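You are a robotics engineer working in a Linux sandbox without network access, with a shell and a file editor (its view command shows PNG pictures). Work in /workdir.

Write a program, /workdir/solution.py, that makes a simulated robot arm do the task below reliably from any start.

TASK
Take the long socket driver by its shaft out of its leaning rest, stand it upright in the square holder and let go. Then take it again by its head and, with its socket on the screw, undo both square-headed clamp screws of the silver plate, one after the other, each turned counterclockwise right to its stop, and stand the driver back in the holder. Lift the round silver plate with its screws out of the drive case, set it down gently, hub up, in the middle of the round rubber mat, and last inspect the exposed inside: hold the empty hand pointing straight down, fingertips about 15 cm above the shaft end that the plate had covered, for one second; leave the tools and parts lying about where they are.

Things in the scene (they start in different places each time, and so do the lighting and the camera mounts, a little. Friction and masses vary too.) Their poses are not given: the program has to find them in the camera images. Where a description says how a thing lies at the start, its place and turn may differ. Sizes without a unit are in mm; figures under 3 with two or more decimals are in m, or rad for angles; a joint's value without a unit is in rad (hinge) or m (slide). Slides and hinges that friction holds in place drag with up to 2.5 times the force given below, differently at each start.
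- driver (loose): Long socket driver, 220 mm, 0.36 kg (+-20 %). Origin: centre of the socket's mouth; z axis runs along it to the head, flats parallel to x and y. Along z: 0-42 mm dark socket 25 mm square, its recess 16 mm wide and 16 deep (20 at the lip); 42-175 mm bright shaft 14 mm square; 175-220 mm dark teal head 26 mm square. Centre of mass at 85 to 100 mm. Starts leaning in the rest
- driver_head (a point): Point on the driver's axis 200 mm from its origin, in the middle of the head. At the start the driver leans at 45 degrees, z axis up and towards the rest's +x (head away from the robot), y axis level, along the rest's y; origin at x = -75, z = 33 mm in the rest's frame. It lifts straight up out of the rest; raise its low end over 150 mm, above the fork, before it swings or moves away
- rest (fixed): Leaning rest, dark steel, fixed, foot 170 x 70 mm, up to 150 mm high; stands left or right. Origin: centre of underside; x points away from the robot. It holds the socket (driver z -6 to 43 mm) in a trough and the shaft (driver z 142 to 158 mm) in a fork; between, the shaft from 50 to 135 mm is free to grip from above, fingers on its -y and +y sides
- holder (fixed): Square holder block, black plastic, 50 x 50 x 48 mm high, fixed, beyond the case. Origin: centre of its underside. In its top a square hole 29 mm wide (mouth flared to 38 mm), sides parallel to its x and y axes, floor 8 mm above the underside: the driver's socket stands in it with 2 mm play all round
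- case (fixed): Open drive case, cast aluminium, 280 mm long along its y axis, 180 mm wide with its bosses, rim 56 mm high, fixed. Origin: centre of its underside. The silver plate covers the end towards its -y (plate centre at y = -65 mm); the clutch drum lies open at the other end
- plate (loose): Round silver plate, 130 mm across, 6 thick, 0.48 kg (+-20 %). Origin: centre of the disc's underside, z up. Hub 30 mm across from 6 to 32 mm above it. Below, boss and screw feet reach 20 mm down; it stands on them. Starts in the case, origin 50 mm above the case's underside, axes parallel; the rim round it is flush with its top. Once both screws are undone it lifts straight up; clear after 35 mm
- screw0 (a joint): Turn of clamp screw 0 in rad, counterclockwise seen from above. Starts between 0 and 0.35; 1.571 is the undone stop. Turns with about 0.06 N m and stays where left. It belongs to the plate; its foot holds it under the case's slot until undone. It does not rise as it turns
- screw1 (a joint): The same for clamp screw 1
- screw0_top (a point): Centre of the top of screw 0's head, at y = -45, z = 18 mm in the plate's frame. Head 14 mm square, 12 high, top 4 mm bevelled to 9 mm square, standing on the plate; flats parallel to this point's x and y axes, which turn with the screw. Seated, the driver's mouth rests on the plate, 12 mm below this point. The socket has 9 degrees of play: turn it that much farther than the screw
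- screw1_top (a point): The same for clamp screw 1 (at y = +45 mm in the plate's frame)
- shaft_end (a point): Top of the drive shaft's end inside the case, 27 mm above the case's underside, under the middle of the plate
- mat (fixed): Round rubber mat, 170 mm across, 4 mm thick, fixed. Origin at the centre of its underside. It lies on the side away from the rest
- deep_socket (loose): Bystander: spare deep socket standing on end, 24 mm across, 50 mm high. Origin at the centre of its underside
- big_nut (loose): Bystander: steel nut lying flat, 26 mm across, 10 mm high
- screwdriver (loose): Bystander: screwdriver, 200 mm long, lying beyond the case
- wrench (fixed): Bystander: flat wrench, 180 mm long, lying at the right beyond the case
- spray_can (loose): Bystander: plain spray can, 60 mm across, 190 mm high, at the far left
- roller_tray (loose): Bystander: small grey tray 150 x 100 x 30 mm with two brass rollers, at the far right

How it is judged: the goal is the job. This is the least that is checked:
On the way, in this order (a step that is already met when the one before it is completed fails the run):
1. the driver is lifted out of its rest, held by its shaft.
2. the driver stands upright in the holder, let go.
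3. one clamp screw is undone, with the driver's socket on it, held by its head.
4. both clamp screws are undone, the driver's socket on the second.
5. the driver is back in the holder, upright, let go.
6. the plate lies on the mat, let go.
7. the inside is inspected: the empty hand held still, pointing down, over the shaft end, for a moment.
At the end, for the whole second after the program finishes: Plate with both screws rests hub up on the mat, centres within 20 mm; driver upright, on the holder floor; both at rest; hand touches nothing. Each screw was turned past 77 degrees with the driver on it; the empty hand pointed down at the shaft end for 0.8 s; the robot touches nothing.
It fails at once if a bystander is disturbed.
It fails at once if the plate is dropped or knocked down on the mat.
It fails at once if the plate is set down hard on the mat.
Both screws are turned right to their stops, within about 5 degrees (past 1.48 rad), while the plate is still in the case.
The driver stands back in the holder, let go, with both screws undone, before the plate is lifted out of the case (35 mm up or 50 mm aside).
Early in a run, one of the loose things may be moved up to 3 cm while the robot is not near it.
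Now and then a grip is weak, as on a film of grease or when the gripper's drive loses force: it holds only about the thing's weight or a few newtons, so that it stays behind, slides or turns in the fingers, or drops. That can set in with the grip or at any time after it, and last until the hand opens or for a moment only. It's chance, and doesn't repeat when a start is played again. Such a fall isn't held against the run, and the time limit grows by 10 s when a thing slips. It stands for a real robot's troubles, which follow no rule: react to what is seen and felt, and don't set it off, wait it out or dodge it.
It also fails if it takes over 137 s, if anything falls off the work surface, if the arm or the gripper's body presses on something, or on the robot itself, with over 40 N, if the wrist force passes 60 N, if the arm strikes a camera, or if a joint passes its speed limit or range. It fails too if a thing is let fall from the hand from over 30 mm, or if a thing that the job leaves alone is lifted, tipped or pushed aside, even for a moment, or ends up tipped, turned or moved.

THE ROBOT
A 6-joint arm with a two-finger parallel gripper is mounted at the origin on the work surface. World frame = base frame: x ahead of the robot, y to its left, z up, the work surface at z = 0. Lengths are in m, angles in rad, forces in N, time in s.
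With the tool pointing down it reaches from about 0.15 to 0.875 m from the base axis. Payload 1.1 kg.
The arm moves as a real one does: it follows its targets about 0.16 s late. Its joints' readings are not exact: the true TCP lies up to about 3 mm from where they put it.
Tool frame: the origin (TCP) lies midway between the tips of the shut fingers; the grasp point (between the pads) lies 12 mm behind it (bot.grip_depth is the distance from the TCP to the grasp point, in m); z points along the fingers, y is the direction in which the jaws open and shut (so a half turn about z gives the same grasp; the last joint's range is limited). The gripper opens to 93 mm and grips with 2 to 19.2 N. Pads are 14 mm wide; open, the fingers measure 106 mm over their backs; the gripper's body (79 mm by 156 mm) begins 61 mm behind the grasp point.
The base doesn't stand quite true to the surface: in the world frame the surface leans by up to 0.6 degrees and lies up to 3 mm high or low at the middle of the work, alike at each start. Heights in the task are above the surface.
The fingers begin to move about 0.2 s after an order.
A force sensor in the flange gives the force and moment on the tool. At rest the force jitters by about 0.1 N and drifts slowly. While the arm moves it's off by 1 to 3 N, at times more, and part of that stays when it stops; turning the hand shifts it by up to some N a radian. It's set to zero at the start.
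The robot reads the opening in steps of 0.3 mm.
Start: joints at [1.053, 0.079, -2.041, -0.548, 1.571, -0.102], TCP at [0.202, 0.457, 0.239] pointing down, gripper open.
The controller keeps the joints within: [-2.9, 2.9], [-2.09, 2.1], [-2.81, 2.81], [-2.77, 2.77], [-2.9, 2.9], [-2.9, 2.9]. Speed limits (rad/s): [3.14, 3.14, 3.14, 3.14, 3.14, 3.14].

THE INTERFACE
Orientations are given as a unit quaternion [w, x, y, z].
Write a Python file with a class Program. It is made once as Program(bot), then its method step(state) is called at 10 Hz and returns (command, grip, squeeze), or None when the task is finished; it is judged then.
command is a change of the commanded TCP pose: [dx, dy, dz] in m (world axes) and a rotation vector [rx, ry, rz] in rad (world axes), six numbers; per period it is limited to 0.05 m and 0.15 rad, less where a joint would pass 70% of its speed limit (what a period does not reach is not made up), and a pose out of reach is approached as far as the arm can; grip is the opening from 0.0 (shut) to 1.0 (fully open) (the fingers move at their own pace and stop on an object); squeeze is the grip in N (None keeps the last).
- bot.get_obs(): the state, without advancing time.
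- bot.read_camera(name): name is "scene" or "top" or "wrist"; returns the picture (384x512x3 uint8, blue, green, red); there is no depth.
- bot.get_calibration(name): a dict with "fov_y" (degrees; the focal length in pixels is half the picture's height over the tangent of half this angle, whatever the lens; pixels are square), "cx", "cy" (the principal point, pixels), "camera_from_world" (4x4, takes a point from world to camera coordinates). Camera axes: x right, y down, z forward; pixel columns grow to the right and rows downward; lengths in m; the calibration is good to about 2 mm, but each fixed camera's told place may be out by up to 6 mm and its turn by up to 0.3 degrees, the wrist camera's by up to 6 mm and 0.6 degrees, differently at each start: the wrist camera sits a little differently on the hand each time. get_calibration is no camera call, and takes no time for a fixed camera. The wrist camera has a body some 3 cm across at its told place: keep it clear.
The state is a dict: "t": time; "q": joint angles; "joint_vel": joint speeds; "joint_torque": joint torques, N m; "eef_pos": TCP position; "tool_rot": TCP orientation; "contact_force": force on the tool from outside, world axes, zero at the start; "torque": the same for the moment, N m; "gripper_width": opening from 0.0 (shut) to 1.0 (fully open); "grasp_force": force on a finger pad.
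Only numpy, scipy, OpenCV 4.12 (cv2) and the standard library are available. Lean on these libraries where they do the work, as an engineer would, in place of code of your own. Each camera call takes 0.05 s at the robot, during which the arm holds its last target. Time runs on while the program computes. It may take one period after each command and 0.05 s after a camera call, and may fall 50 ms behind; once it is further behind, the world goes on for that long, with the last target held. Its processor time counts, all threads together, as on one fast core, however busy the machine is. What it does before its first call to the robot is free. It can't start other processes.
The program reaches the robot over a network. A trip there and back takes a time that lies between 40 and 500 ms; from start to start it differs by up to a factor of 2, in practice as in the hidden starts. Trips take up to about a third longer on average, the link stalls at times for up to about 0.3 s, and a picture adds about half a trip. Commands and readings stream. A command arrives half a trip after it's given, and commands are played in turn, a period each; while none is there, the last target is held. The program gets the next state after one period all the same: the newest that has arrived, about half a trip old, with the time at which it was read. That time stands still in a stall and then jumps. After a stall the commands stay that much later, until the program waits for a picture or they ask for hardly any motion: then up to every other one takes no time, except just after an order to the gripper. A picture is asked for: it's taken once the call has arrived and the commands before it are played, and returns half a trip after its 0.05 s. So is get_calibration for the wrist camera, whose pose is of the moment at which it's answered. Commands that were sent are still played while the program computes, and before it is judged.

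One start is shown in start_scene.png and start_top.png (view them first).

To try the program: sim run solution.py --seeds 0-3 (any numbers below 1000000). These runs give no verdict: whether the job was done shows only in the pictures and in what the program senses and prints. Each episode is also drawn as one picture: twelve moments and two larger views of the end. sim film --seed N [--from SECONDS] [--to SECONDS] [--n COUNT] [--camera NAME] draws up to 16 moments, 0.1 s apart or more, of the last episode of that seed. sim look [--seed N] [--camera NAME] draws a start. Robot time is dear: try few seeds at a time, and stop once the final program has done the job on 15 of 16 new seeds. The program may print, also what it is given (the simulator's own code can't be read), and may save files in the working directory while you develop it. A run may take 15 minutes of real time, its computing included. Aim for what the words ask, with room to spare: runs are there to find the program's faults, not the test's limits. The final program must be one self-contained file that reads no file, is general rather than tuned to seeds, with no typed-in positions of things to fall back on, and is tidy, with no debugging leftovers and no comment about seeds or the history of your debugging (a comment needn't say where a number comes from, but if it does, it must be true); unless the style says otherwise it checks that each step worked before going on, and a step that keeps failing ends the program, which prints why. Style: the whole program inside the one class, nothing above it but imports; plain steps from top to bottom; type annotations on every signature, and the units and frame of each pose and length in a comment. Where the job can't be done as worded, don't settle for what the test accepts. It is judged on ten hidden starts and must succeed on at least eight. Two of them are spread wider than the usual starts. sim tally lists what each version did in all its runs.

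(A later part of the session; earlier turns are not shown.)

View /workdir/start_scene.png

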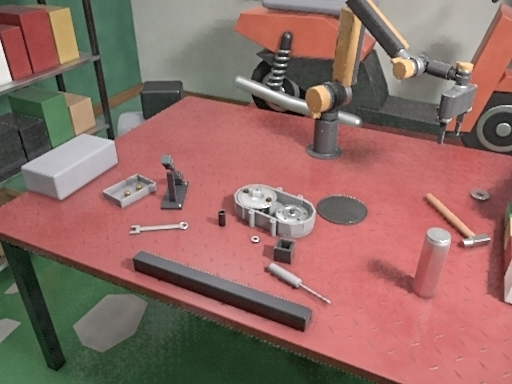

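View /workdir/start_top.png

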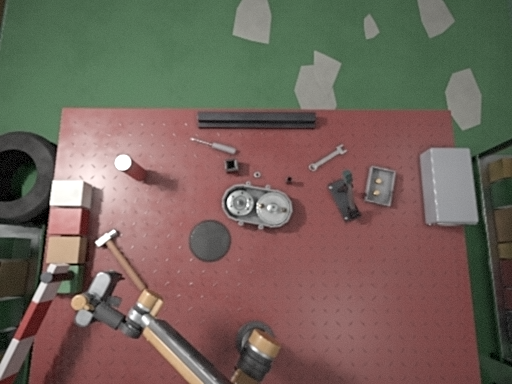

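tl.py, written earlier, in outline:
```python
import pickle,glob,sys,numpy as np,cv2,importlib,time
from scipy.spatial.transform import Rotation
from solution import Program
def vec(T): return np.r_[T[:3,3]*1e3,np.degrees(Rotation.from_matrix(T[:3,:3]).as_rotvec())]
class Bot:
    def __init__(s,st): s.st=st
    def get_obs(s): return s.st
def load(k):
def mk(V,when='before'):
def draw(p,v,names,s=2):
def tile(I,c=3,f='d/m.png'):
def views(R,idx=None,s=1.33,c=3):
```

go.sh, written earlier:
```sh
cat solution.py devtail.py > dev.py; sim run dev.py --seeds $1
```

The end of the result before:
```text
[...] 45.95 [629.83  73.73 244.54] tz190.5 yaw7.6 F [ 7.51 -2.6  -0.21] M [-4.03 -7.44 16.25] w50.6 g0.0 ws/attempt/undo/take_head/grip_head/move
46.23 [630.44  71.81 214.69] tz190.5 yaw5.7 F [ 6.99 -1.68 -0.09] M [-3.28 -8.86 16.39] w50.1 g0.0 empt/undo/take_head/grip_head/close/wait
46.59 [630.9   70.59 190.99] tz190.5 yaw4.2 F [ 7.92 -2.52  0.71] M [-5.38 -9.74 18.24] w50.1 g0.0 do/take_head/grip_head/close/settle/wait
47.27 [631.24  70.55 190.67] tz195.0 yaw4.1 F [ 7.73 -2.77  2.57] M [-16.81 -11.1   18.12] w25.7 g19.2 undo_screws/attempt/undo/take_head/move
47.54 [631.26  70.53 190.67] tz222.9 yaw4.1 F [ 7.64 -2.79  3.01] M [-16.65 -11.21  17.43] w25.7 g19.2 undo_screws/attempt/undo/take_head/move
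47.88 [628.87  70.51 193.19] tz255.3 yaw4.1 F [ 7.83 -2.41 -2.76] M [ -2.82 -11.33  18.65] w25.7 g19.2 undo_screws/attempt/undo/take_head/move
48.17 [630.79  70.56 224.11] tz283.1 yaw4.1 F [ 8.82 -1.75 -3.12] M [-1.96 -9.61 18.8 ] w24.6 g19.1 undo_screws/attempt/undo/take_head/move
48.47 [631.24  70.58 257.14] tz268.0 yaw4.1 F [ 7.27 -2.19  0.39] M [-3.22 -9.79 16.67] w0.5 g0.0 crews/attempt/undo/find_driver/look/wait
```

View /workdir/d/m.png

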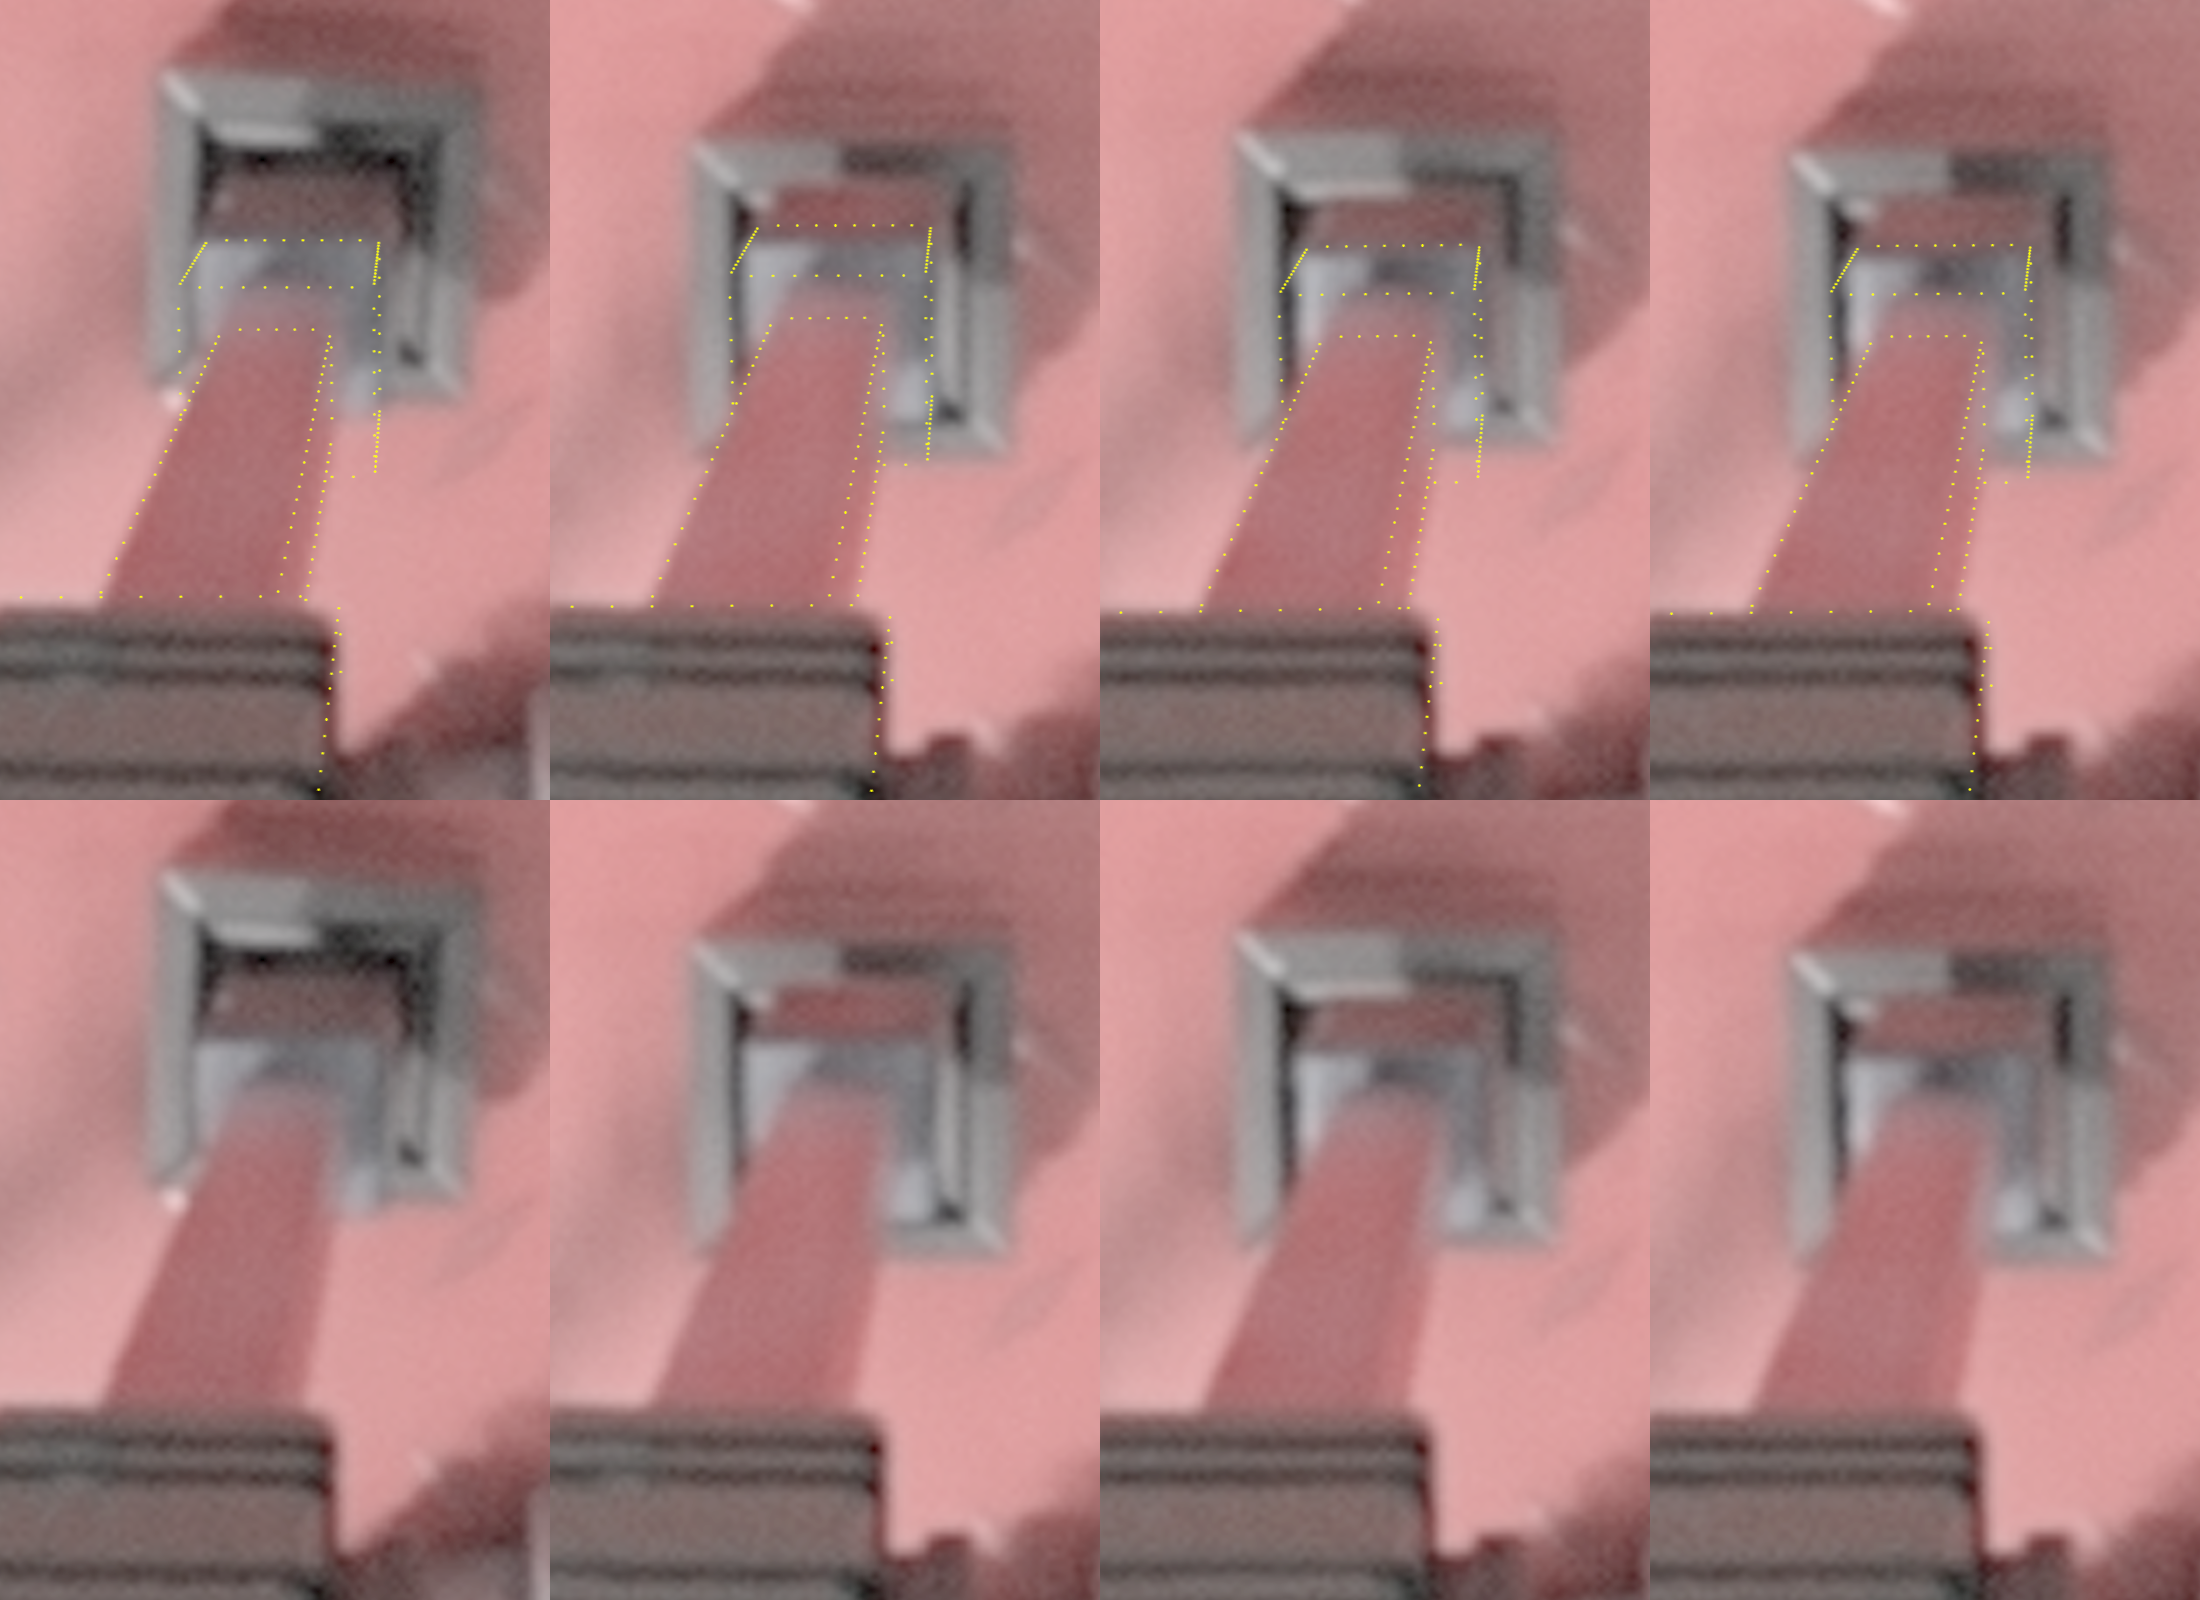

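```bash
cd /workdir; cat > t11.py <<'E'
from tl import *
D=[]
for f in sorted(glob.glob('d/r_*'))[8:]:
    R=pickle.load(open(f,'rb'))
    for i,V in enumerate(R['V']):
        if V.get('grip')=='head' and V['state']['gripper_width']>.2:
            p,v=mk(V,'after');D.append((f[-10:-4],i,V['where'].split('/')[-3],p,v,V['in_hand']))
for name,i,w,p,v,ih in D:
    p.edges['driver']=np.concatenate([p.prism(12.2,0,42,2),p.prism(12.4,175.4,219.5,6)]+[p.line([(a,b,50),(a,b,175)],10) for a in(-7,7) for b in(-7,7)])
    p.pose['driver']=v.tool@p.frame(z=.1825,rx=np.pi);pads=p.pose['driver']@p.frame(z=.194)
    e=p.visible(v,'driver');pit=np.arange(-.07,.0701,.004)
    mv=p.grid((.003,0,0,.016,0,0),.001,.004)
    s=[]
    for a in pit:
        poses=pads@p.frame(ry=a)@mv@p.frame(z=-.194);sc=(p.agreement([v],e[::2],poses,.7)+p.agreement([v],e[1::2],poses,.7))/2;k=sc.argmax();s.append((sc[k],*(np.linalg.inv(v.tool)@poses[k])[:2,3]*1e3))
    s=np.array(s);k=s[:,0].argmax();far=np.abs(s[:,1]-s[k,1])>4;k2=np.where(far,s[:,0],-1).argmax()
    print(name,i,w[:10].ljust(10),len(e),s[k],s[k2],round(s[k,0]-s[k2,0],2))
E
OMP_NUM_THREADS=1 python3 t11.py
```

```text
904535 7 undo       92 [ 0.53 -0.61  0.78] [ 0.45 -6.04 -0.78] 0.08
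904535 8 undo       92 [ 0.62 -1.39  0.78] [ 0.54 -6.04  0.  ] 0.07
904535 9 put_in_hol 92 [ 0.48 -3.72  0.  ] [ 0.41 -8.37 -0.78] 0.07
904535 10 put_in_hol 92 [ 0.47 -3.72 -0.78] [ 0.4  -8.37 -0.78] 0.07
950497 7 undo       100 [ 0.54 -1.94  0.78] [ 0.43 -6.59  0.  ] 0.11
950497 8 undo       100 [ 0.55 -2.72 -0.78] [ 0.51 -8.15 -1.55] 0.03
950497 9 undo       100 [ 0.58 -1.94  0.  ] [ 0.5  -7.37 -0.78] 0.08
950497 10 put_in_hol 92 [ 0.44 -3.49 -1.55] [ 0.39 -9.7  -0.78] 0.05
954968 7 undo       100 [ 0.54 -1.16  0.78] [ 0.47 -5.82 -0.78] 0.07
954968 8 undo       99 [ 0.56 -0.94 -0.78] [ 0.48 -5.6  -1.55] 0.08
954968 9 put_in_hol 91 [ 0.47 -5.6   0.  ] [ 0.44 -0.94  1.55] 0.02
965882 7 undo       92 [ 0.56 -1.16 -0.  ] [ 0.49 -5.82 -1.55] 0.08
965882 8 undo       92 [0.56 0.16 0.  ] [ 0.49 -6.59 -0.78] 0.08
965882 9 put_in_hol 92 [ 0.53 -4.04  0.  ] [ 0.41 -8.7  -0.78] 0.12
814958 15 undo       99 [0.43 0.84 1.55] [ 0.38 -5.6   0.  ] 0.06
814958 16 undo       99 [0.45 0.84 1.55] [ 0.38 -6.37 -0.  ] 0.07
814958 17 undo       91 [0.51 1.16 0.78] [ 0.48 -6.37  0.  ] 0.04
814958 18 undo       91 [0.56 0.06 1.55] [ 0.48 -6.15  0.78] 0.08
814958 19 put_in_hol 91 [0.4  0.16 1.55] [0.39 9.7  2.33] 0.0
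816893 7 undo       93 [ 0.47 -0.16  1.55] [ 0.38 -4.6   1.55] 0.09
816893 8 attempt    93 [ 0.5  -1.16  1.55] [0.46 7.92 2.33] 0.04
816893 9 undo       93 [ 0.46 -1.16  1.55] [ 0.38 -5.37  1.55] 0.08
816893 10 put_in_hol 93 [ 0.38 -3.49  0.78] [ 0.32 -8.15 -0.78] 0.06
816893 12 attempt    85 [0.54 2.94 1.55] [ 0.48 11.47  3.1 ] 0.06
816893 13 undo       85 [0.44 1.84 1.55] [ 0.41 -6.7  -0.78] 0.03
816893 14 undo       85 [0.48 1.84 1.55] [ 0.41 -2.82  0.78] 0.07
816893 15 attempt    85 [0.48 5.49 1.55] [ 0.44 13.57  1.55] 0.04
816893 16 undo       85 [0.5  5.49 1.55] [0.44 1.06 0.78] 0.06
824653 7 undo       92 [0.46 0.39 1.55] [ 0.4  -4.04  0.78] 0.06
824653 8 attempt    100 [ 0.4   0.28 -1.55] [ 0.37 -6.92 -3.1 ] 0.03
824653 9 undo       100 [ 0.42 -0.49 -2.33] [ 0.37 -6.15 -3.1 ] 0.05
824653 10 undo       100 [ 0.4  -0.72 -2.33] [ 0.37 -6.15 -3.1 ] 0.03
824653 11 undo       100 [ 0.39  0.28 -1.55] [ 0.35 -5.37 -3.1 ] 0.04
824653 12 undo       100 [ 0.47 -2.04 -2.33] [ 0.46 -9.25 -3.1 ] 0.01
824653 13 undo       100 [ 0.49 -8.47 -3.1 ] [ 0.48 -2.04 -2.33] 0.01
824653 14 put_in_hol 100 [ 0.37 -3.82 -0.78] [  0.35 -10.8   -2.33] 0.02
824653 15 put_in_hol 100 [ 0.38 -4.6  -0.78] [  0.35 -10.02  -2.33] 0.03
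824653 16 put_in_hol 92 [ 0.41 -6.92 -0.78] [  0.38 -11.57  -1.55] 0.03
824653 17 put_in_hol 92 [ 0.4  -6.15 -0.78] [  0.38 -11.57  -1.55] 0.02
```

```bash
cd /workdir && cat -n solution.py | sed -n 1,480p
```

```bash
cd /workdir && cat -n solution.py | sed -n 480,1000p
```

```bash
cd /workdir && cat devtail.py tl.py go.sh t11.py; ls; ls inj d | head -80
```

```text
     1	import itertools
     2	from collections.abc import Callable, Generator, Sequence
     3	from types import SimpleNamespace
     4	from typing import Any
     5	
     6	import cv2
     7	import numpy as np
     8	from scipy.optimize import least_squares
     9	from scipy.spatial.transform import Rotation
    10	
    11	
    12	class Program:
    13	    """Undoes the silver plate with the socket driver, lays it on the mat and inspects the case.
    14	
    15	    Things are located by fitting edge models to pictures: roughly in the fixed cameras, then
    16	    closely in the wrist camera just before they are touched.
    17	
    18	    Lengths are in m, angles in rad, forces in N and torques in N m; only the edge models are
    19	    written in mm. A pose is a 4x4 matrix in the world frame unless a comment names another frame.
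    20	    An offset is (x, y, z, rx, ry, rz): a shift and a rotation vector in the moved thing's own frame.
    21	    """
    22	
    23	    Steps = Generator[np.ndarray, None, Any]  # yields one motion command per period
    24	    View = SimpleNamespace  # a picture with its lens and the state of the hand
    25	
    26	    OPENING = 0.093  # m between the pads, fully open
    27	    SQUEEZE = 19.2  # N
    28	    WEAK = 14.0  # N on a pad; less than this is a weak grip
    29	    WIDTH = {"shaft": 0.014, "head": 0.026, "hub": 0.030}  # m across each gripped part
    30	    HEAD_GRIP = 0.194  # m, z of the grasp point in the driver's frame
    31	    SCREW_Y = (-0.045, 0.045)  # m, plate frame
    32	    SEEN = 0.62  # share of a model's edges that a picture must show
    33	    TRIES = 4
    34	
    35	    class Setback(Exception):
    36	        """A step did not work and may be tried again."""
    37	
    38	    def __init__(self, bot: Any) -> None:
    39	        self.bot = bot
    40	        self.build_models()
    41	        self.plate_in_case = self.frame(0, -0.065, 0.050)  # m, case frame
    42	        self.driver_in_rest = self.frame(-0.075, 0, 0.033, ry=np.pi / 4)  # m, rest frame
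    43	        self.lens: dict[str, dict] = {}
    44	        self.pose: dict[str, np.ndarray] = {}  # world frame; "camera" is in the tool frame
    45	        self.screw_turn = [0.0, 0.0]  # rad, plate frame
    46	        self.undone = [False, False]
    47	        self.driver_located = False
    48	        self.missed_seats = 0  # insertions that failed with the present grip
    49	        self.grip: str | None = None  # the part in the fingers
    50	        self.in_hand = np.eye(4)  # pose of the held thing, tool frame
    51	        self.gap = self.OPENING  # m, ordered opening
    52	        self.state = bot.get_obs()
    53	        self.target = self.tool()  # ordered pose of the TCP
    54	        self.plan = self.job()
    55	
    56	    def step(self, state: dict) -> tuple[np.ndarray, float, float] | None:
    57	        self.state = state
    58	        try:
    59	            return next(self.plan), self.gap / self.OPENING, self.SQUEEZE
    60	        except StopIteration:
    61	            print("Done.")
    62	        except RuntimeError as reason:
    63	            print(f"Stopped: {reason}.")
    64	        return None
    65	
    66	    # ------------------------------------------------------------------ the job
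    67	
    68	    def job(self) -> Steps:
    69	        self.survey()
    70	        yield from self.attempt("calibrating the wrist camera", self.calibrate)
    71	        yield from self.attempt("standing the driver in the holder", self.stand_driver)
    72	        yield from self.undo_screws()
    73	        yield from self.attempt("moving the plate to the mat", self.move_plate)
    74	        yield from self.attempt("inspecting the inside", self.inspect)
    75	
    76	    def undo_screws(self) -> Steps:
    77	        yield from self.attempt("undoing screw 1", self.undo, 1)
    78	        yield from self.attempt("undoing screw 0", self.undo, 0)
    79	        yield from self.attempt("putting the driver back", self.stand_driver)
    80	
    81	    def attempt(self, title: str, action: Callable[..., Steps], *arguments: int) -> Steps:
    82	        """Run a step, and run it again after a setback; each step starts from whatever state it finds."""
    83	        for _ in range(self.TRIES):
    84	            try:
    85	                return (yield from action(*arguments))
    86	            except self.Setback as setback:
    87	                print(f"{self.state['t']:.1f} s, {title}: {setback}")
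    88	        raise RuntimeError(f"{title} failed {self.TRIES} times")
    89	
    90	    # ------------------------------------------------------------------ 1: find the things
    91	
    92	    def survey(self) -> None:
    93	        """Place case, mat, holder and rest to about 1 cm from the two fixed cameras."""
    94	        self.lens = {name: self.bot.get_calibration(name) for name in ("top", "scene", "wrist")}
    95	        self.state = self.bot.get_obs()
    96	        self.told_camera = np.linalg.inv(self.lens["wrist"]["camera_from_world"] @ self.tool())  # tool frame
    97	        self.pose["camera"] = self.told_camera
    98	        views = [self.picture("top"), self.picture("scene")]
    99	
   100	        poses = self.candidates(views[0], 0.056, 0.055, range(-180, 180, 6))
   101	        edges = np.concatenate([self.edges["rim"], self.carry(self.plate_in_case, self.edges["plate"])])
   102	        case = self.pick("case", poses, self.agreement(views, edges, poses))
   103	
   104	        poses = self.off_case(self.candidates(views[0], 0.004, 0.055, [0]), 0.13)
   105	        mat = self.pick("mat", poses, self.agreement(views, self.edges["mat"], poses))
   106	
   107	        poses = self.off_case(self.candidates(views[0], 0.048, 0.012, range(-45, 45, 10)), 0.09)
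   108	        beyond_case = (poses[:, 0, 3] > case[0, 3] + 0.05) & (np.abs(poses[:, 1, 3] - case[1, 3]) < 0.25)  # m
   109	        edges = np.concatenate([self.square(25, 48), self.square(16, 44)])
   110	        self.pick("holder", poses[beyond_case], self.agreement(views, edges, poses[beyond_case]))
   111	
   112	        poses = self.off_case(self.candidates(views[0], 0.006, 0.012, range(-75, 76, 5)), 0.10)
   113	        poses = poses[(poses[:, 1, 3] - case[1, 3]) * (mat[1, 3] - case[1, 3]) < 0]  # across the case from the mat
   114	        edges = np.concatenate([self.edges["rest"], self.carry(self.driver_in_rest, self.edges["driver"][::4])])
   115	        heads = (poses @ self.driver_in_rest @ [0, 0, 0.2, 1])[:, :3]  # m, world
   116	        rest = self.pick("rest", poses, self.agreement(views, edges, poses) + self.teal(views, heads, 1.5))
   117	        self.pose["driver"] = rest @ self.driver_in_rest
   118	
   119	    def calibrate(self) -> Steps:
   120	        """Find the wrist camera's true mount from the fingers and from the case seen at two turns of the hand."""
   121	        x, y, _ = 0.7 * self.pose["case"][:3, 3] + 0.3 * self.pose["holder"][:3, 3]  # m, world
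   122	        yield from self.rise(0.26)
   123	        views = []
   124	        for turn in (1.4, -1.4):
   125	            yield from self.move(self.hand(x, y, 0.26, np.arctan2(y, x) + turn))
   126	            views.append((yield from self.look()))
   127	
   128	        self.pose["camera"] = self.told_camera
   129	        shifts = self.grid((0.009, 0.009, 0.009, 0, 0, 0), 0.001)  # tool frame
   130	        scores = sum(self.agreement([view], self.edges["fingers"], view.tool @ shifts) for view in views)
   131	        self.pose["camera"] = np.linalg.inv(shifts[np.argmax(scores)]) @ self.told_camera
   132	        self.search(views, "case", self.grid((0.026, 0.026, 0.004, 0, 0, 0.1), 0.002, 0.016), 1.5)
   133	        slack = {"camera": (0.004, 0.004, 0.004, 0.008, 0.008, 0.008), "case": (0.01, 0.01, 0.003, 0.006, 0.006, 0.05)}
   134	        if self.fit(views, ("case", "fingers"), slack, {"camera": self.told_camera}) < self.SEEN:
   135	            raise self.Setback("the case and the fingers do not match their models")
   136	
   137	        self.pose["holder"] = self.on_surface(self.pose["holder"])
   138	        self.search(views, "holder", self.grid((0.024, 0.024, 0, 0, 0, 0.35), 0.001, 0.05))
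   139	        if self.refine(views, "holder", (0.005, 0.005, 0.0005, 0.002, 0.002, 0.1)) < 0.5:
   140	            raise self.Setback("the holder does not match its model")
   141	
   142	        self.pose["plate"] = self.pose["case"] @ self.plate_in_case
   143	        self.screw_turn = [self.read_screw(views, index, 0.05, 0.30) for index in (0, 1)]
   144	
   145	    # ------------------------------------------------------------------ 2: stand the driver in the holder
   146	
   147	    def stand_driver(self) -> Steps:
   148	        if self.grip is None:
   149	            yield from self.find_driver()
   150	            if self.driver_in_holder():
   151	                return
   152	            yield from (self.take_head() if self.lean("driver") < 0.2 else self.take_shaft())
   153	        yield from self.put_in_holder()
   154	        yield from self.find_driver()
   155	        if not self.driver_in_holder():
   156	            raise self.Setback("the driver does not stand in the holder")
   157	
   158	    def driver_in_holder(self) -> bool:
   159	        mouth = (np.linalg.inv(self.pose["holder"]) @ self.pose["driver"])[:3, 3]  # m, holder frame
   160	        return self.lean("driver") < 0.06 and np.abs(mouth - [0, 0, 0.008]).max() < 0.01
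   161	
   162	    def find_driver(self) -> Steps:
   163	        """Measure the driver where it last stood or leant, and seek it if it is not there."""
   164	        if self.driver_located:
   165	            return
   166	        self.gap = self.OPENING
   167	        driver, rest = self.pose["driver"], self.pose["rest"]
   168	        if self.lean("driver") < 0.2:
   169	            x, y, z = (driver @ self.frame(z=0.26))[:3, 3]  # m, world: 4 cm above the head
   170	            yaw = self.yaw(driver) + self.quarter_turn(driver, np.arctan2(y, x))
   171	            if self.target[2, 3] < z - 0.02:
   172	                yield from self.move(self.hand(*self.target[:2, 3], z, yaw), turn=1.1)
   173	            yield from self.move(self.hand(x, y, z, yaw))
   174	            views = [(yield from self.look())]
   175	            self.search(views, "driver", self.grid((0.007, 0.007, 0, 0, 0, 0.18), 0.0005, 0.03))
   176	            support = self.refine(views, "driver", (0.002, 0.002, 0.0003, 0.005, 0.005, 0.1))
   177	        else:
   178	            yield from self.rise(0.24)
   179	            yield from self.move(self.hand(*rest[:2, 3], 0.24, self.yaw(rest), 0.07))
   180	            views = [(yield from self.look())]
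   181	            self.pose["driver"] = self.shifted(rest, z=self.pose["case"][2, 3]) @ self.driver_in_rest
   182	            self.search(views, "driver", self.grid((0.024, 0.024, 0, 0, 0, 0.16), 0.002, 0.016), 2.0, rest)
   183	            self.search(views, "driver", self.grid((0.004, 0.002, 0.003, 0, 0, 0.02), 0.0007, 0.007), 1.0, rest)
   184	            support = self.refine(views, "driver", (0.002, 0.002, 0.002, 0.015, 0.005, 0.015))
   185	        head = self.carry(self.pose["driver"], np.array([[0, 0, 0.219]]))  # m, world
   186	        if support < self.SEEN or self.teal(views, head, 3.0)[0] < 0.05:
   187	            yield from self.seek_driver()
   188	        self.driver_located = True
   189	
   190	    def seek_driver(self) -> Steps:
   191	        """Find a fallen driver: first its teal head, then the direction in which the shaft runs from it."""
   192	        yield from self.rise(0.30)
   193	        views = [(yield from self.look()), self.picture("top"), self.picture("scene")]
   194	        spots = (self.shifted(self.pose["case"], z=0.11) @ self.grid((0.4, 0.55, 0.1, 0, 0, 0), 0.012))[:, :3, 3]  # m, world
   195	        x, y, _ = spots[np.argmax(self.teal(views[:1], spots, 4.0) + 2 * self.teal(views[1:], spots, 1.5))]
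   196	        views = []
   197	        for side in (-1, 1):
   198	            yield from self.move(self.hand(x - 0.03, y + 0.03 * side, 0.29, np.arctan2(y, x) + 0.8 * side))
   199	            views.append((yield from self.look()))
   200	        spots = (self.frame(x, y, 0.11) @ self.grid((0.08, 0.08, 0.104, 0, 0, 0), 0.004))[:, :3, 3]  # m, world
   201	        scores = self.teal(views, spots, 7.0, 1.0)
   202	        head = spots[scores > scores.max() - 0.1 * abs(scores.max())].mean(0)  # m, world
   203	
   204	        angles = itertools.product(range(0, 360, 3), range(0, 115, 4), (0, 45))  # deg: heading, lean, roll
   205	        poses = np.tile(self.frame(*head), (120 * 29 * 2, 1, 1))
   206	        poses[:, :3, :3] = Rotation.from_euler("ZYZ", list(angles), degrees=True).as_matrix()
   207	        poses = poses @ self.frame(z=-0.2)
   208	        poses = poses[(poses[:, 2, 3] > -0.01) & (poses[:, 2, 3] < 0.12)]  # m: the mouth rests on something
   209	        scores = self.agreement(views, self.edges["driver"], poses, 2.5)
   210	        guesses = []
   211	        for _ in range(5):
   212	            self.pose["driver"] = poses[np.argmax(scores)]
   213	            scores[poses[:, :3, 2] @ self.pose["driver"][:3, 2] > 0.985] = -1
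   214	            for size in (1.0, 0.5):
   215	                middle = self.pose["driver"] @ self.frame(z=0.15)
   216	                span = np.multiply((0.006, 0.006, 0.009, 0.06, 0.06, 0), size)
   217	                self.search(views, "driver", self.grid(span, 0.003 * size, 0.03 * size), 2 * size, middle)
   218	                score = self.search(views, "driver", self.grid((0.001, 0.001, 0, 0, 0, 0.78), 0.001, 0.13))
   219	            guesses.append((score, self.pose["driver"]))
   220	        self.pose["driver"] = max(guesses, key=lambda guess: guess[0])[1]
   221	        if scores.size == 0 or self.refine(views, "driver", (0.003, 0.003, 0.003, 0.02, 0.02, 0.1)) < 0.55:
   222	            raise self.Setback("the driver is not to be seen")
   223	
   224	    def take_shaft(self) -> Steps:
   225	        """Grip the shaft from above, slanting towards the socket, and lift the low end above the fork."""
   226	        turns = [self.pose["driver"] @ self.frame(rz=quarter * np.pi / 2) for quarter in range(4)]
   227	        driver = self.pose["driver"] = min(turns, key=lambda pose: pose[2, 0])  # y level, x downwards
   228	        lying = np.clip(self.lean("driver") / (np.pi / 4) - 1, 0, 1)  # 0 in the rest, 1 flat on the surface
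   229	        slant = 0.82 + 0.15 * lying  # rad between hand and driver; a small one keeps the wrist clear of the case
   230	        grasp = driver @ self.frame(z=0.105, ry=-slant) @ self.frame(rx=np.pi)
   231	        grasp = grasp @ self.frame(z=self.bot.grip_depth - 0.004 * lying)
   232	        if abs(self.wrist_turn(grasp)) > 2.8:
   233	            raise RuntimeError("the driver lies at a heading that the last joint cannot reach")
< truncated lines 234-251 >
..."""Grip the standing driver's head and lift its mouth above the plate's hub."""
   252	        yield from self.grip_head()
   253	        yield from self.move(self.shifted(self.target, z=0.105 - self.carried()[2, 3]), 0.12)
   254	
   255	    def grip_head(self) -> Steps:
   256	        driver = self.pose["driver"]
   257	        self.pose["driver"] = driver @ self.frame(rz=self.quarter_turn(driver, self.yaw(self.target)))
   258	        self.gap = 0.05
   259	        yield from self.move(self.pose["driver"] @ self.frame(z=self.HEAD_GRIP - self.bot.grip_depth, rx=np.pi), 0.12)
   260	        yield from self.close("driver", "head")
   261	
   262	    def put_in_holder(self) -> Steps:
   263	        x, y = self.pose["holder"][:2, 3]  # m, world
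   264	        quarter = self.quarter_turn(self.pose["holder"] @ np.linalg.inv(self.in_hand), np.arctan2(y, x))
   265	        seat = self.frame(z=0.008, rz=quarter)  # the standing driver, holder frame
   266	        if self.grip == "shaft":
   267	            # The fingers hide the holder from straight above, so both are measured from short of it.
   268	            aside = 0.08 if self.carried()[1, 3] > y else -0.12  # m, towards where the driver comes from
   269	            standoff = self.pose["holder"] @ seat @ self.frame(-0.13, aside, 0.165)
   270	            yield from self.carry_to(standoff)
   271	            view = yield from self.look()
   272	            self.measure_held(view)
   273	            self.measure_fixed(view, "holder")
   274	            yield from self.carry_to(self.shifted(self.pose["holder"] @ seat, z=0.15))
   275	            yield from self.carry_to(self.shifted(self.pose["holder"] @ seat, z=0.05), 0.2)
   276	        else:
   277	            yield from self.carry_to(self.shifted(self.pose["holder"] @ seat, z=0.095))
   278	            yield from self.align("holder", seat, 0.052)
   279	        yield from self.insert(self.pose["holder"] @ seat, 0.030)
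   280	        yield from self.release()
   281	        yield from self.move(self.target @ self.frame(z=-0.06))
   282	
   283	    # ------------------------------------------------------------------ 3: undo the screws
   284	
   285	    def undo(self, index: int) -> Steps:
   286	        if self.undone[index]:
   287	            return
   288	        if self.grip is None:
   289	            yield from self.find_driver()
   290	        fallen = self.grip is None and self.lean("driver") >= 0.2
   291	        if fallen or self.grip == "shaft" or self.missed_seats >= 2:
   292	            yield from self.stand_driver()
   293	        if self.grip is None:
   294	            yield from self.take_head()
   295	
   296	        # With the hand along the plate's x axis the driver hides neither the hub nor the other screw.
   297	        plate = self.pose["plate"]
   298	        quarter = self.quarter_turn(plate, np.arctan2(plate[1, 3], plate[0, 3]) - 0.3)
   299	        first_turn = self.screw_turn[index] is not None
   300	        if not first_turn:
   301	            yield from self.carry_to(plate @ self.frame(-0.04, 0, 0.055, rz=quarter))
   302	            view = yield from self.look()
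   303	            self.measure_fixed(view, "plate")
   304	            self.screw_turn[index] = self.read_screw([view], index, 0.0, np.pi / 2)
   305	        start = self.screw_turn[index] if self.screw_turn[index] < 1.45 else 0.0
   306	        quarter -= np.pi / 2 * (start > np.pi / 4)
   307	        seat = self.frame(0, self.SCREW_Y[index], 0.006, rz=start + quarter)  # the seated driver, plate frame
   308	        yield from self.carry_to(self.shifted(self.pose["plate"] @ seat, z=0.047))
   309	        yield from self.align("plate", seat, 0.020)
   310	        self.screw_turn[index] = None
   311	        yield from self.insert(self.pose["plate"] @ seat, 0.006)
   312	        yield from self.renew_weak_grip()
   313	        self.undone[index] = yield from self.turn_to_stop(np.pi / 2 - start, 0.9 if first_turn else 0.3)
   314	        yield from self.renew_weak_grip()
   315	        yield from self.move(self.shifted(self.target, z=0.047), 0.08)
   316	        if not self.undone[index]:
   317	            raise self.Setback("the screw was not felt to reach its stop")
   318	
   319	    def turn_to_stop(self, angle: float, rate: float) -> Steps:
   320	        """Turn a screw by angle (rad) at rate (rad/s), plus the play of socket and plate, then unload the socket."""
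   321	        origin, free = self.tool(), self.state["torque"][2]
   322	        seated, widest = self.carried(), 0.0
   323	        turning = itertools.chain(self.carry_to(seated @ self.frame(rz=angle + 0.15), turn=rate),
   324	                                  self.carry_to(seated @ self.frame(rz=angle + 0.42), turn=0.3))
   325	        for command in turning:
   326	            yield command
   327	            widest = max(widest, self.width())
   328	            turned = abs(Rotation.from_matrix(origin[:3, :3].T @ self.tool()[:3, :3]).magnitude())
   329	            if free - self.state["torque"][2] > 0.33 + 0.25 * turned:  # the sensor's zero wanders as the hand turns
   330	                angle = max(turned - 0.35, 0.0)
   331	                break
   332	        yield from self.settle()
   333	        pushing, risen = self.state["torque"][2], self.tool()[2, 3] - origin[2, 3]
   334	        widest = max(widest, self.width())
   335	        yield from self.carry_to(seated @ self.frame(rz=angle + 0.04), turn=0.8)
   336	        yield from self.settle()
   337	        self.pose["driver"] = self.tool() @ self.in_hand
   338	        print("turn", np.round([free, pushing, self.state["torque"][2], risen * 1e3, widest * 1e3], 2).tolist())
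   339	        return self.state["torque"][2] - pushing > 0.11 and risen < 0.003 and widest < self.WIDTH["head"] + 0.003
   340	
   341	    def renew_weak_grip(self) -> Steps:
   342	        """While the driver stands on a screw, take it afresh if the grip is weak or has slid."""
   343	        if self.state["grasp_force"] < self.WEAK or self.in_hand[2, 3] > self.HEAD_GRIP - self.bot.grip_depth + 0.008:
   344	            print(f"{self.state['t']:.1f} s: renewing a weak grip")
   345	            yield from self.release()
   346	            yield from self.grip_head()
   347	
   348	    def read_screw(self, views: Sequence[View], index: int, low: float, high: float) -> float:
   349	        """The turn of a screw's head between low and high (rad, plate frame) that best fits the pictures."""
   350	        turns = np.arange(low, high + 0.01, 0.02)
   351	        tops = np.array([self.pose["plate"] @ self.frame(0, self.SCREW_Y[index], 0.018, rz=turn) for turn in turns])
   352	        return float(turns[np.argmax(self.agreement(views, self.edges["screw"], tops, 0.5))])
   353	
   354	    # ------------------------------------------------------------------ 4: plate to the mat, and inspect
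   355	
   356	    def move_plate(self) -> Steps:
   357	        if not all(self.undone):
   358	            yield from self.undo_screws()
   359	        if self.grip is None:
   360	            view = yield from self.find_plate()
   361	            if self.plate_on_mat():
   362	                return
   363	            yield from self.take_plate(view)
   364	        yield from self.lay_plate()
   365	        yield from self.find_plate()
   366	        if not self.plate_on_mat():
   367	            raise self.Setback("the plate does not lie in the middle of the mat")
   368	
   369	    def plate_on_mat(self) -> bool:
   370	        origin = (np.linalg.inv(self.pose["mat"]) @ self.pose["plate"])[:3, 3]  # m, mat frame
   371	        return self.lean("plate") < 0.1 and np.linalg.norm(origin - [0, 0, 0.024]) < 0.012
   372	
   373	    def plate_in_place(self) -> bool:
   374	        return np.linalg.norm((self.pose["case"] @ self.plate_in_case - self.pose["plate"])[:3, 3]) < 0.01  # m
   375	
   376	    def plate_grasp(self, height: float) -> np.ndarray:
   377	        """The hand on the plate's axis at height (m, plate frame), its jaws clear of both screws."""
   378	        plate = self.pose["plate"]
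   379	        hands = [plate @ self.frame(z=height, rz=turn) @ self.frame(rx=np.pi) for turn in (-np.pi / 2, np.pi / 2)]
   380	        return min(hands, key=lambda hand: abs(self.wrist_turn(hand) - 0.8))
   381	
   382	    def find_plate(self) -> Steps:
   383	        """Measure the plate from above where it last was, and seek it nearby if it is not there."""
   384	        self.gap = self.OPENING
   385	        x, y, z = self.pose["plate"][:3, 3]  # m, world
   386	        yaw = self.yaw(self.plate_grasp(0))
   387	        if np.linalg.norm(self.target[:2, 3] - [x, y]) > 0.03:
   388	            yield from self.rise(0.25)
   389	            yield from self.move(self.hand(x, y, self.target[2, 3], yaw))
   390	        yield from self.move(self.hand(x, y, max(z + 0.07, 0.12), yaw), 0.3)
   391	        view = yield from self.look()
   392	        if self.measure_fixed(view, "plate", 0.003) > 0.75:
   393	            return view
   394	        yield from self.move(self.hand(x, y, 0.25, yaw))
   395	        view = yield from self.look()
   396	        self.pose["plate"] = self.frame(x, y, 0.05)
   397	        for moves, blur in ((self.grid((0.13, 0.13, 0.04, 0, 0, 0), 0.004), 2.5),
   398	                            (self.grid((0.008, 0.008, 0.016, 0.5, 0.5, 0), 0.002, 0.125), 1.5)):
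   399	            poses = self.pose["plate"] @ moves
   400	            self.pose["plate"] = poses[np.argmax(self.agreement([view], self.edges["disc"], poses, blur))]
   401	        self.search([view], "plate", self.grid((0.002, 0.002, 0, 0, 0, np.pi / 2), 0.001, 0.03))
   402	        self.refine([view], "plate", (0.003, 0.003, 0.005, 0.1, 0.1, 0.05))
   403	        yield from self.move(self.hand(*self.pose["plate"][:2, 3], 0.15, self.yaw(self.plate_grasp(0))), 0.3)
   404	        views = [view, (yield from self.look())]
   405	        self.search(views, "plate", self.grid((0.003, 0.003, 0.005, 0.1, 0.1, 0), 0.001, 0.033))
   406	        if self.refine(views, "plate", (0.003, 0.003, 0.005, 0.1, 0.1, 0.05)) < self.SEEN or self.lean("plate") > 0.6:
   407	            raise self.Setback("the plate is not to be seen hub up")
   408	        return views[1]
   409	
   410	    def take_plate(self, view: View) -> Steps:
   411	        if self.plate_in_place():
   412	            turns = [self.read_screw([view], index, -np.pi / 4, np.pi / 4) for index in (0, 1)]
   413	            print("screws", np.round(np.degrees(turns), 1))
   414	            self.undone = [abs(turn) < 0.09 for turn in turns]
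   415	            if not all(self.undone):
   416	                yield from self.rise(0.27)
   417	                raise self.Setback("a screw is short of its stop")
   418	        self.gap = 0.055
   419	        yield from self.move(self.plate_grasp(0.045), 0.15)
   420	        yield from self.move(self.plate_grasp(0.012), 0.08)
   421	        free = self.state["contact_force"][2]
   422	        yield from self.close("plate", "hub")
   423	        yield from self.move(self.shifted(self.target, z=0.010), 0.03)
   424	        yield from self.settle()
   425	        if free - self.state["contact_force"][2] > 15:
   426	            yield from self.move(self.shifted(self.target, z=-0.010), 0.03)
   427	            yield from self.release()
   428	            yield from self.rise(0.27)
   429	            self.undone = [False, False]
   430	            raise self.Setback("the plate is still held by a screw")
   431	        yield from self.move(self.shifted(self.target, z=0.02), 0.05)
   432	        yield from self.move(self.shifted(self.target, z=max(0.105 - self.carried()[2, 3], 0.0)), 0.1)
   433	
   434	    def lay_plate(self) -> Steps:
   435	        """Carry the plate round the standing driver and lower it until the mat takes its weight."""
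   436	        here, (x, y) = self.carried(), self.pose["mat"][:2, 3]  # m, world
   437	        holder_x, holder_y = self.pose["holder"][:2, 3]  # m, world
   438	        if (here[1, 3] - holder_y) * (y - holder_y) < 0 and max(x, here[0, 3]) > holder_x - 0.15:
   439	            yield from self.carry_to(self.shifted(here, min(holder_x - 0.17 - here[0, 3], 0.0), holder_y - here[1, 3]))
   440	        turn = np.arctan2(y, x) - np.clip(self.wrist_turn(self.target), -1.6, 1.6) - self.yaw(self.target)
   441	        seat = self.frame(x, y, self.pose["case"][2, 3] + 0.024, rz=self.yaw(here) + turn)  # the plate on the mat
   442	        yield from self.carry_to(self.shifted(seat, z=here[2, 3] - seat[2, 3]))
   443	        yield from self.carry_to(self.shifted(seat, z=0.04), 0.15)
   444	        view = yield from self.look()
   445	
   446	        self.pose["plate"] = self.carried()
   447	        pads = view.tool @ self.frame(z=-self.bot.grip_depth)
   448	        self.search([view], "plate", self.grid((0.003, 0, 0.015, 0, 0.15, 0), 0.001, 0.03), 1.5, pads)
   449	        if self.refine([view], "plate", (0.002, 0.002, 0.002, 0.03, 0.03, 0.05)) > self.SEEN:
   450	            self.in_hand = np.linalg.inv(view.tool) @ self.pose["plate"]
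   451	        self.pose["mat"] = known = self.frame(x, y, self.pose["case"][2, 3])
   452	        self.search([view], "mat", self.grid((0.016, 0.016, 0, 0, 0, 0), 0.001))
   453	        if self.refine([view], "mat", (0.005, 0.005, 0.0005, 0, 0, 0)) < self.SEEN:
   454	            self.pose["mat"] = known
   455	        seat[:2, 3] = self.pose["mat"][:2, 3]
   456	
   457	        yield from self.carry_to(self.shifted(seat, z=0.007), 0.05)
   458	        yield from self.settle()
   459	        free = self.state["contact_force"][2]
   460	        while self.state["contact_force"][2] - free < 2.5:
   461	            if self.carried()[2, 3] < seat[2, 3] - 0.012:
   462	                yield from self.carry_to(self.shifted(seat, z=0.04), 0.05)
   463	                raise self.Setback("the mat was not felt")
   464	            yield self.command(self.shifted(self.target, z=-0.0004))
   465	        print("mat", round(1e3 * (self.tool() @ self.in_hand - seat)[2, 3], 1))
   466	        yield from self.move(self.shifted(self.target, z=self.tool()[2, 3] - self.target[2, 3]), 0.03)
   467	        self.pose["plate"] = self.carried()
   468	        yield from self.release()
   469	
   470	    def inspect(self) -> Steps:
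   471	        x, y, z = (self.pose["case"] @ self.frame(0, -0.065, 0.027))[:3, 3]  # m, world: the shaft end
   472	        goal = self.hand(x, y, z + 0.15, np.arctan2(y, x))
   473	        yield from self.rise(0.25)
   474	        yield from self.move(self.shifted(goal, z=0.25 - goal[2, 3]))
   475	        yield from self.move(goal, 0.25)
   476	        yield from self.look()
   477	        start = self.state["t"]
   478	        while self.state["t"] < start + 1.2:
   479	            yield from self.wait(1)
   480	            if np.linalg.norm((self.tool() - goal)[:3, 3]) > 0.008 or self.tool()[2, 2] > -0.999:
```

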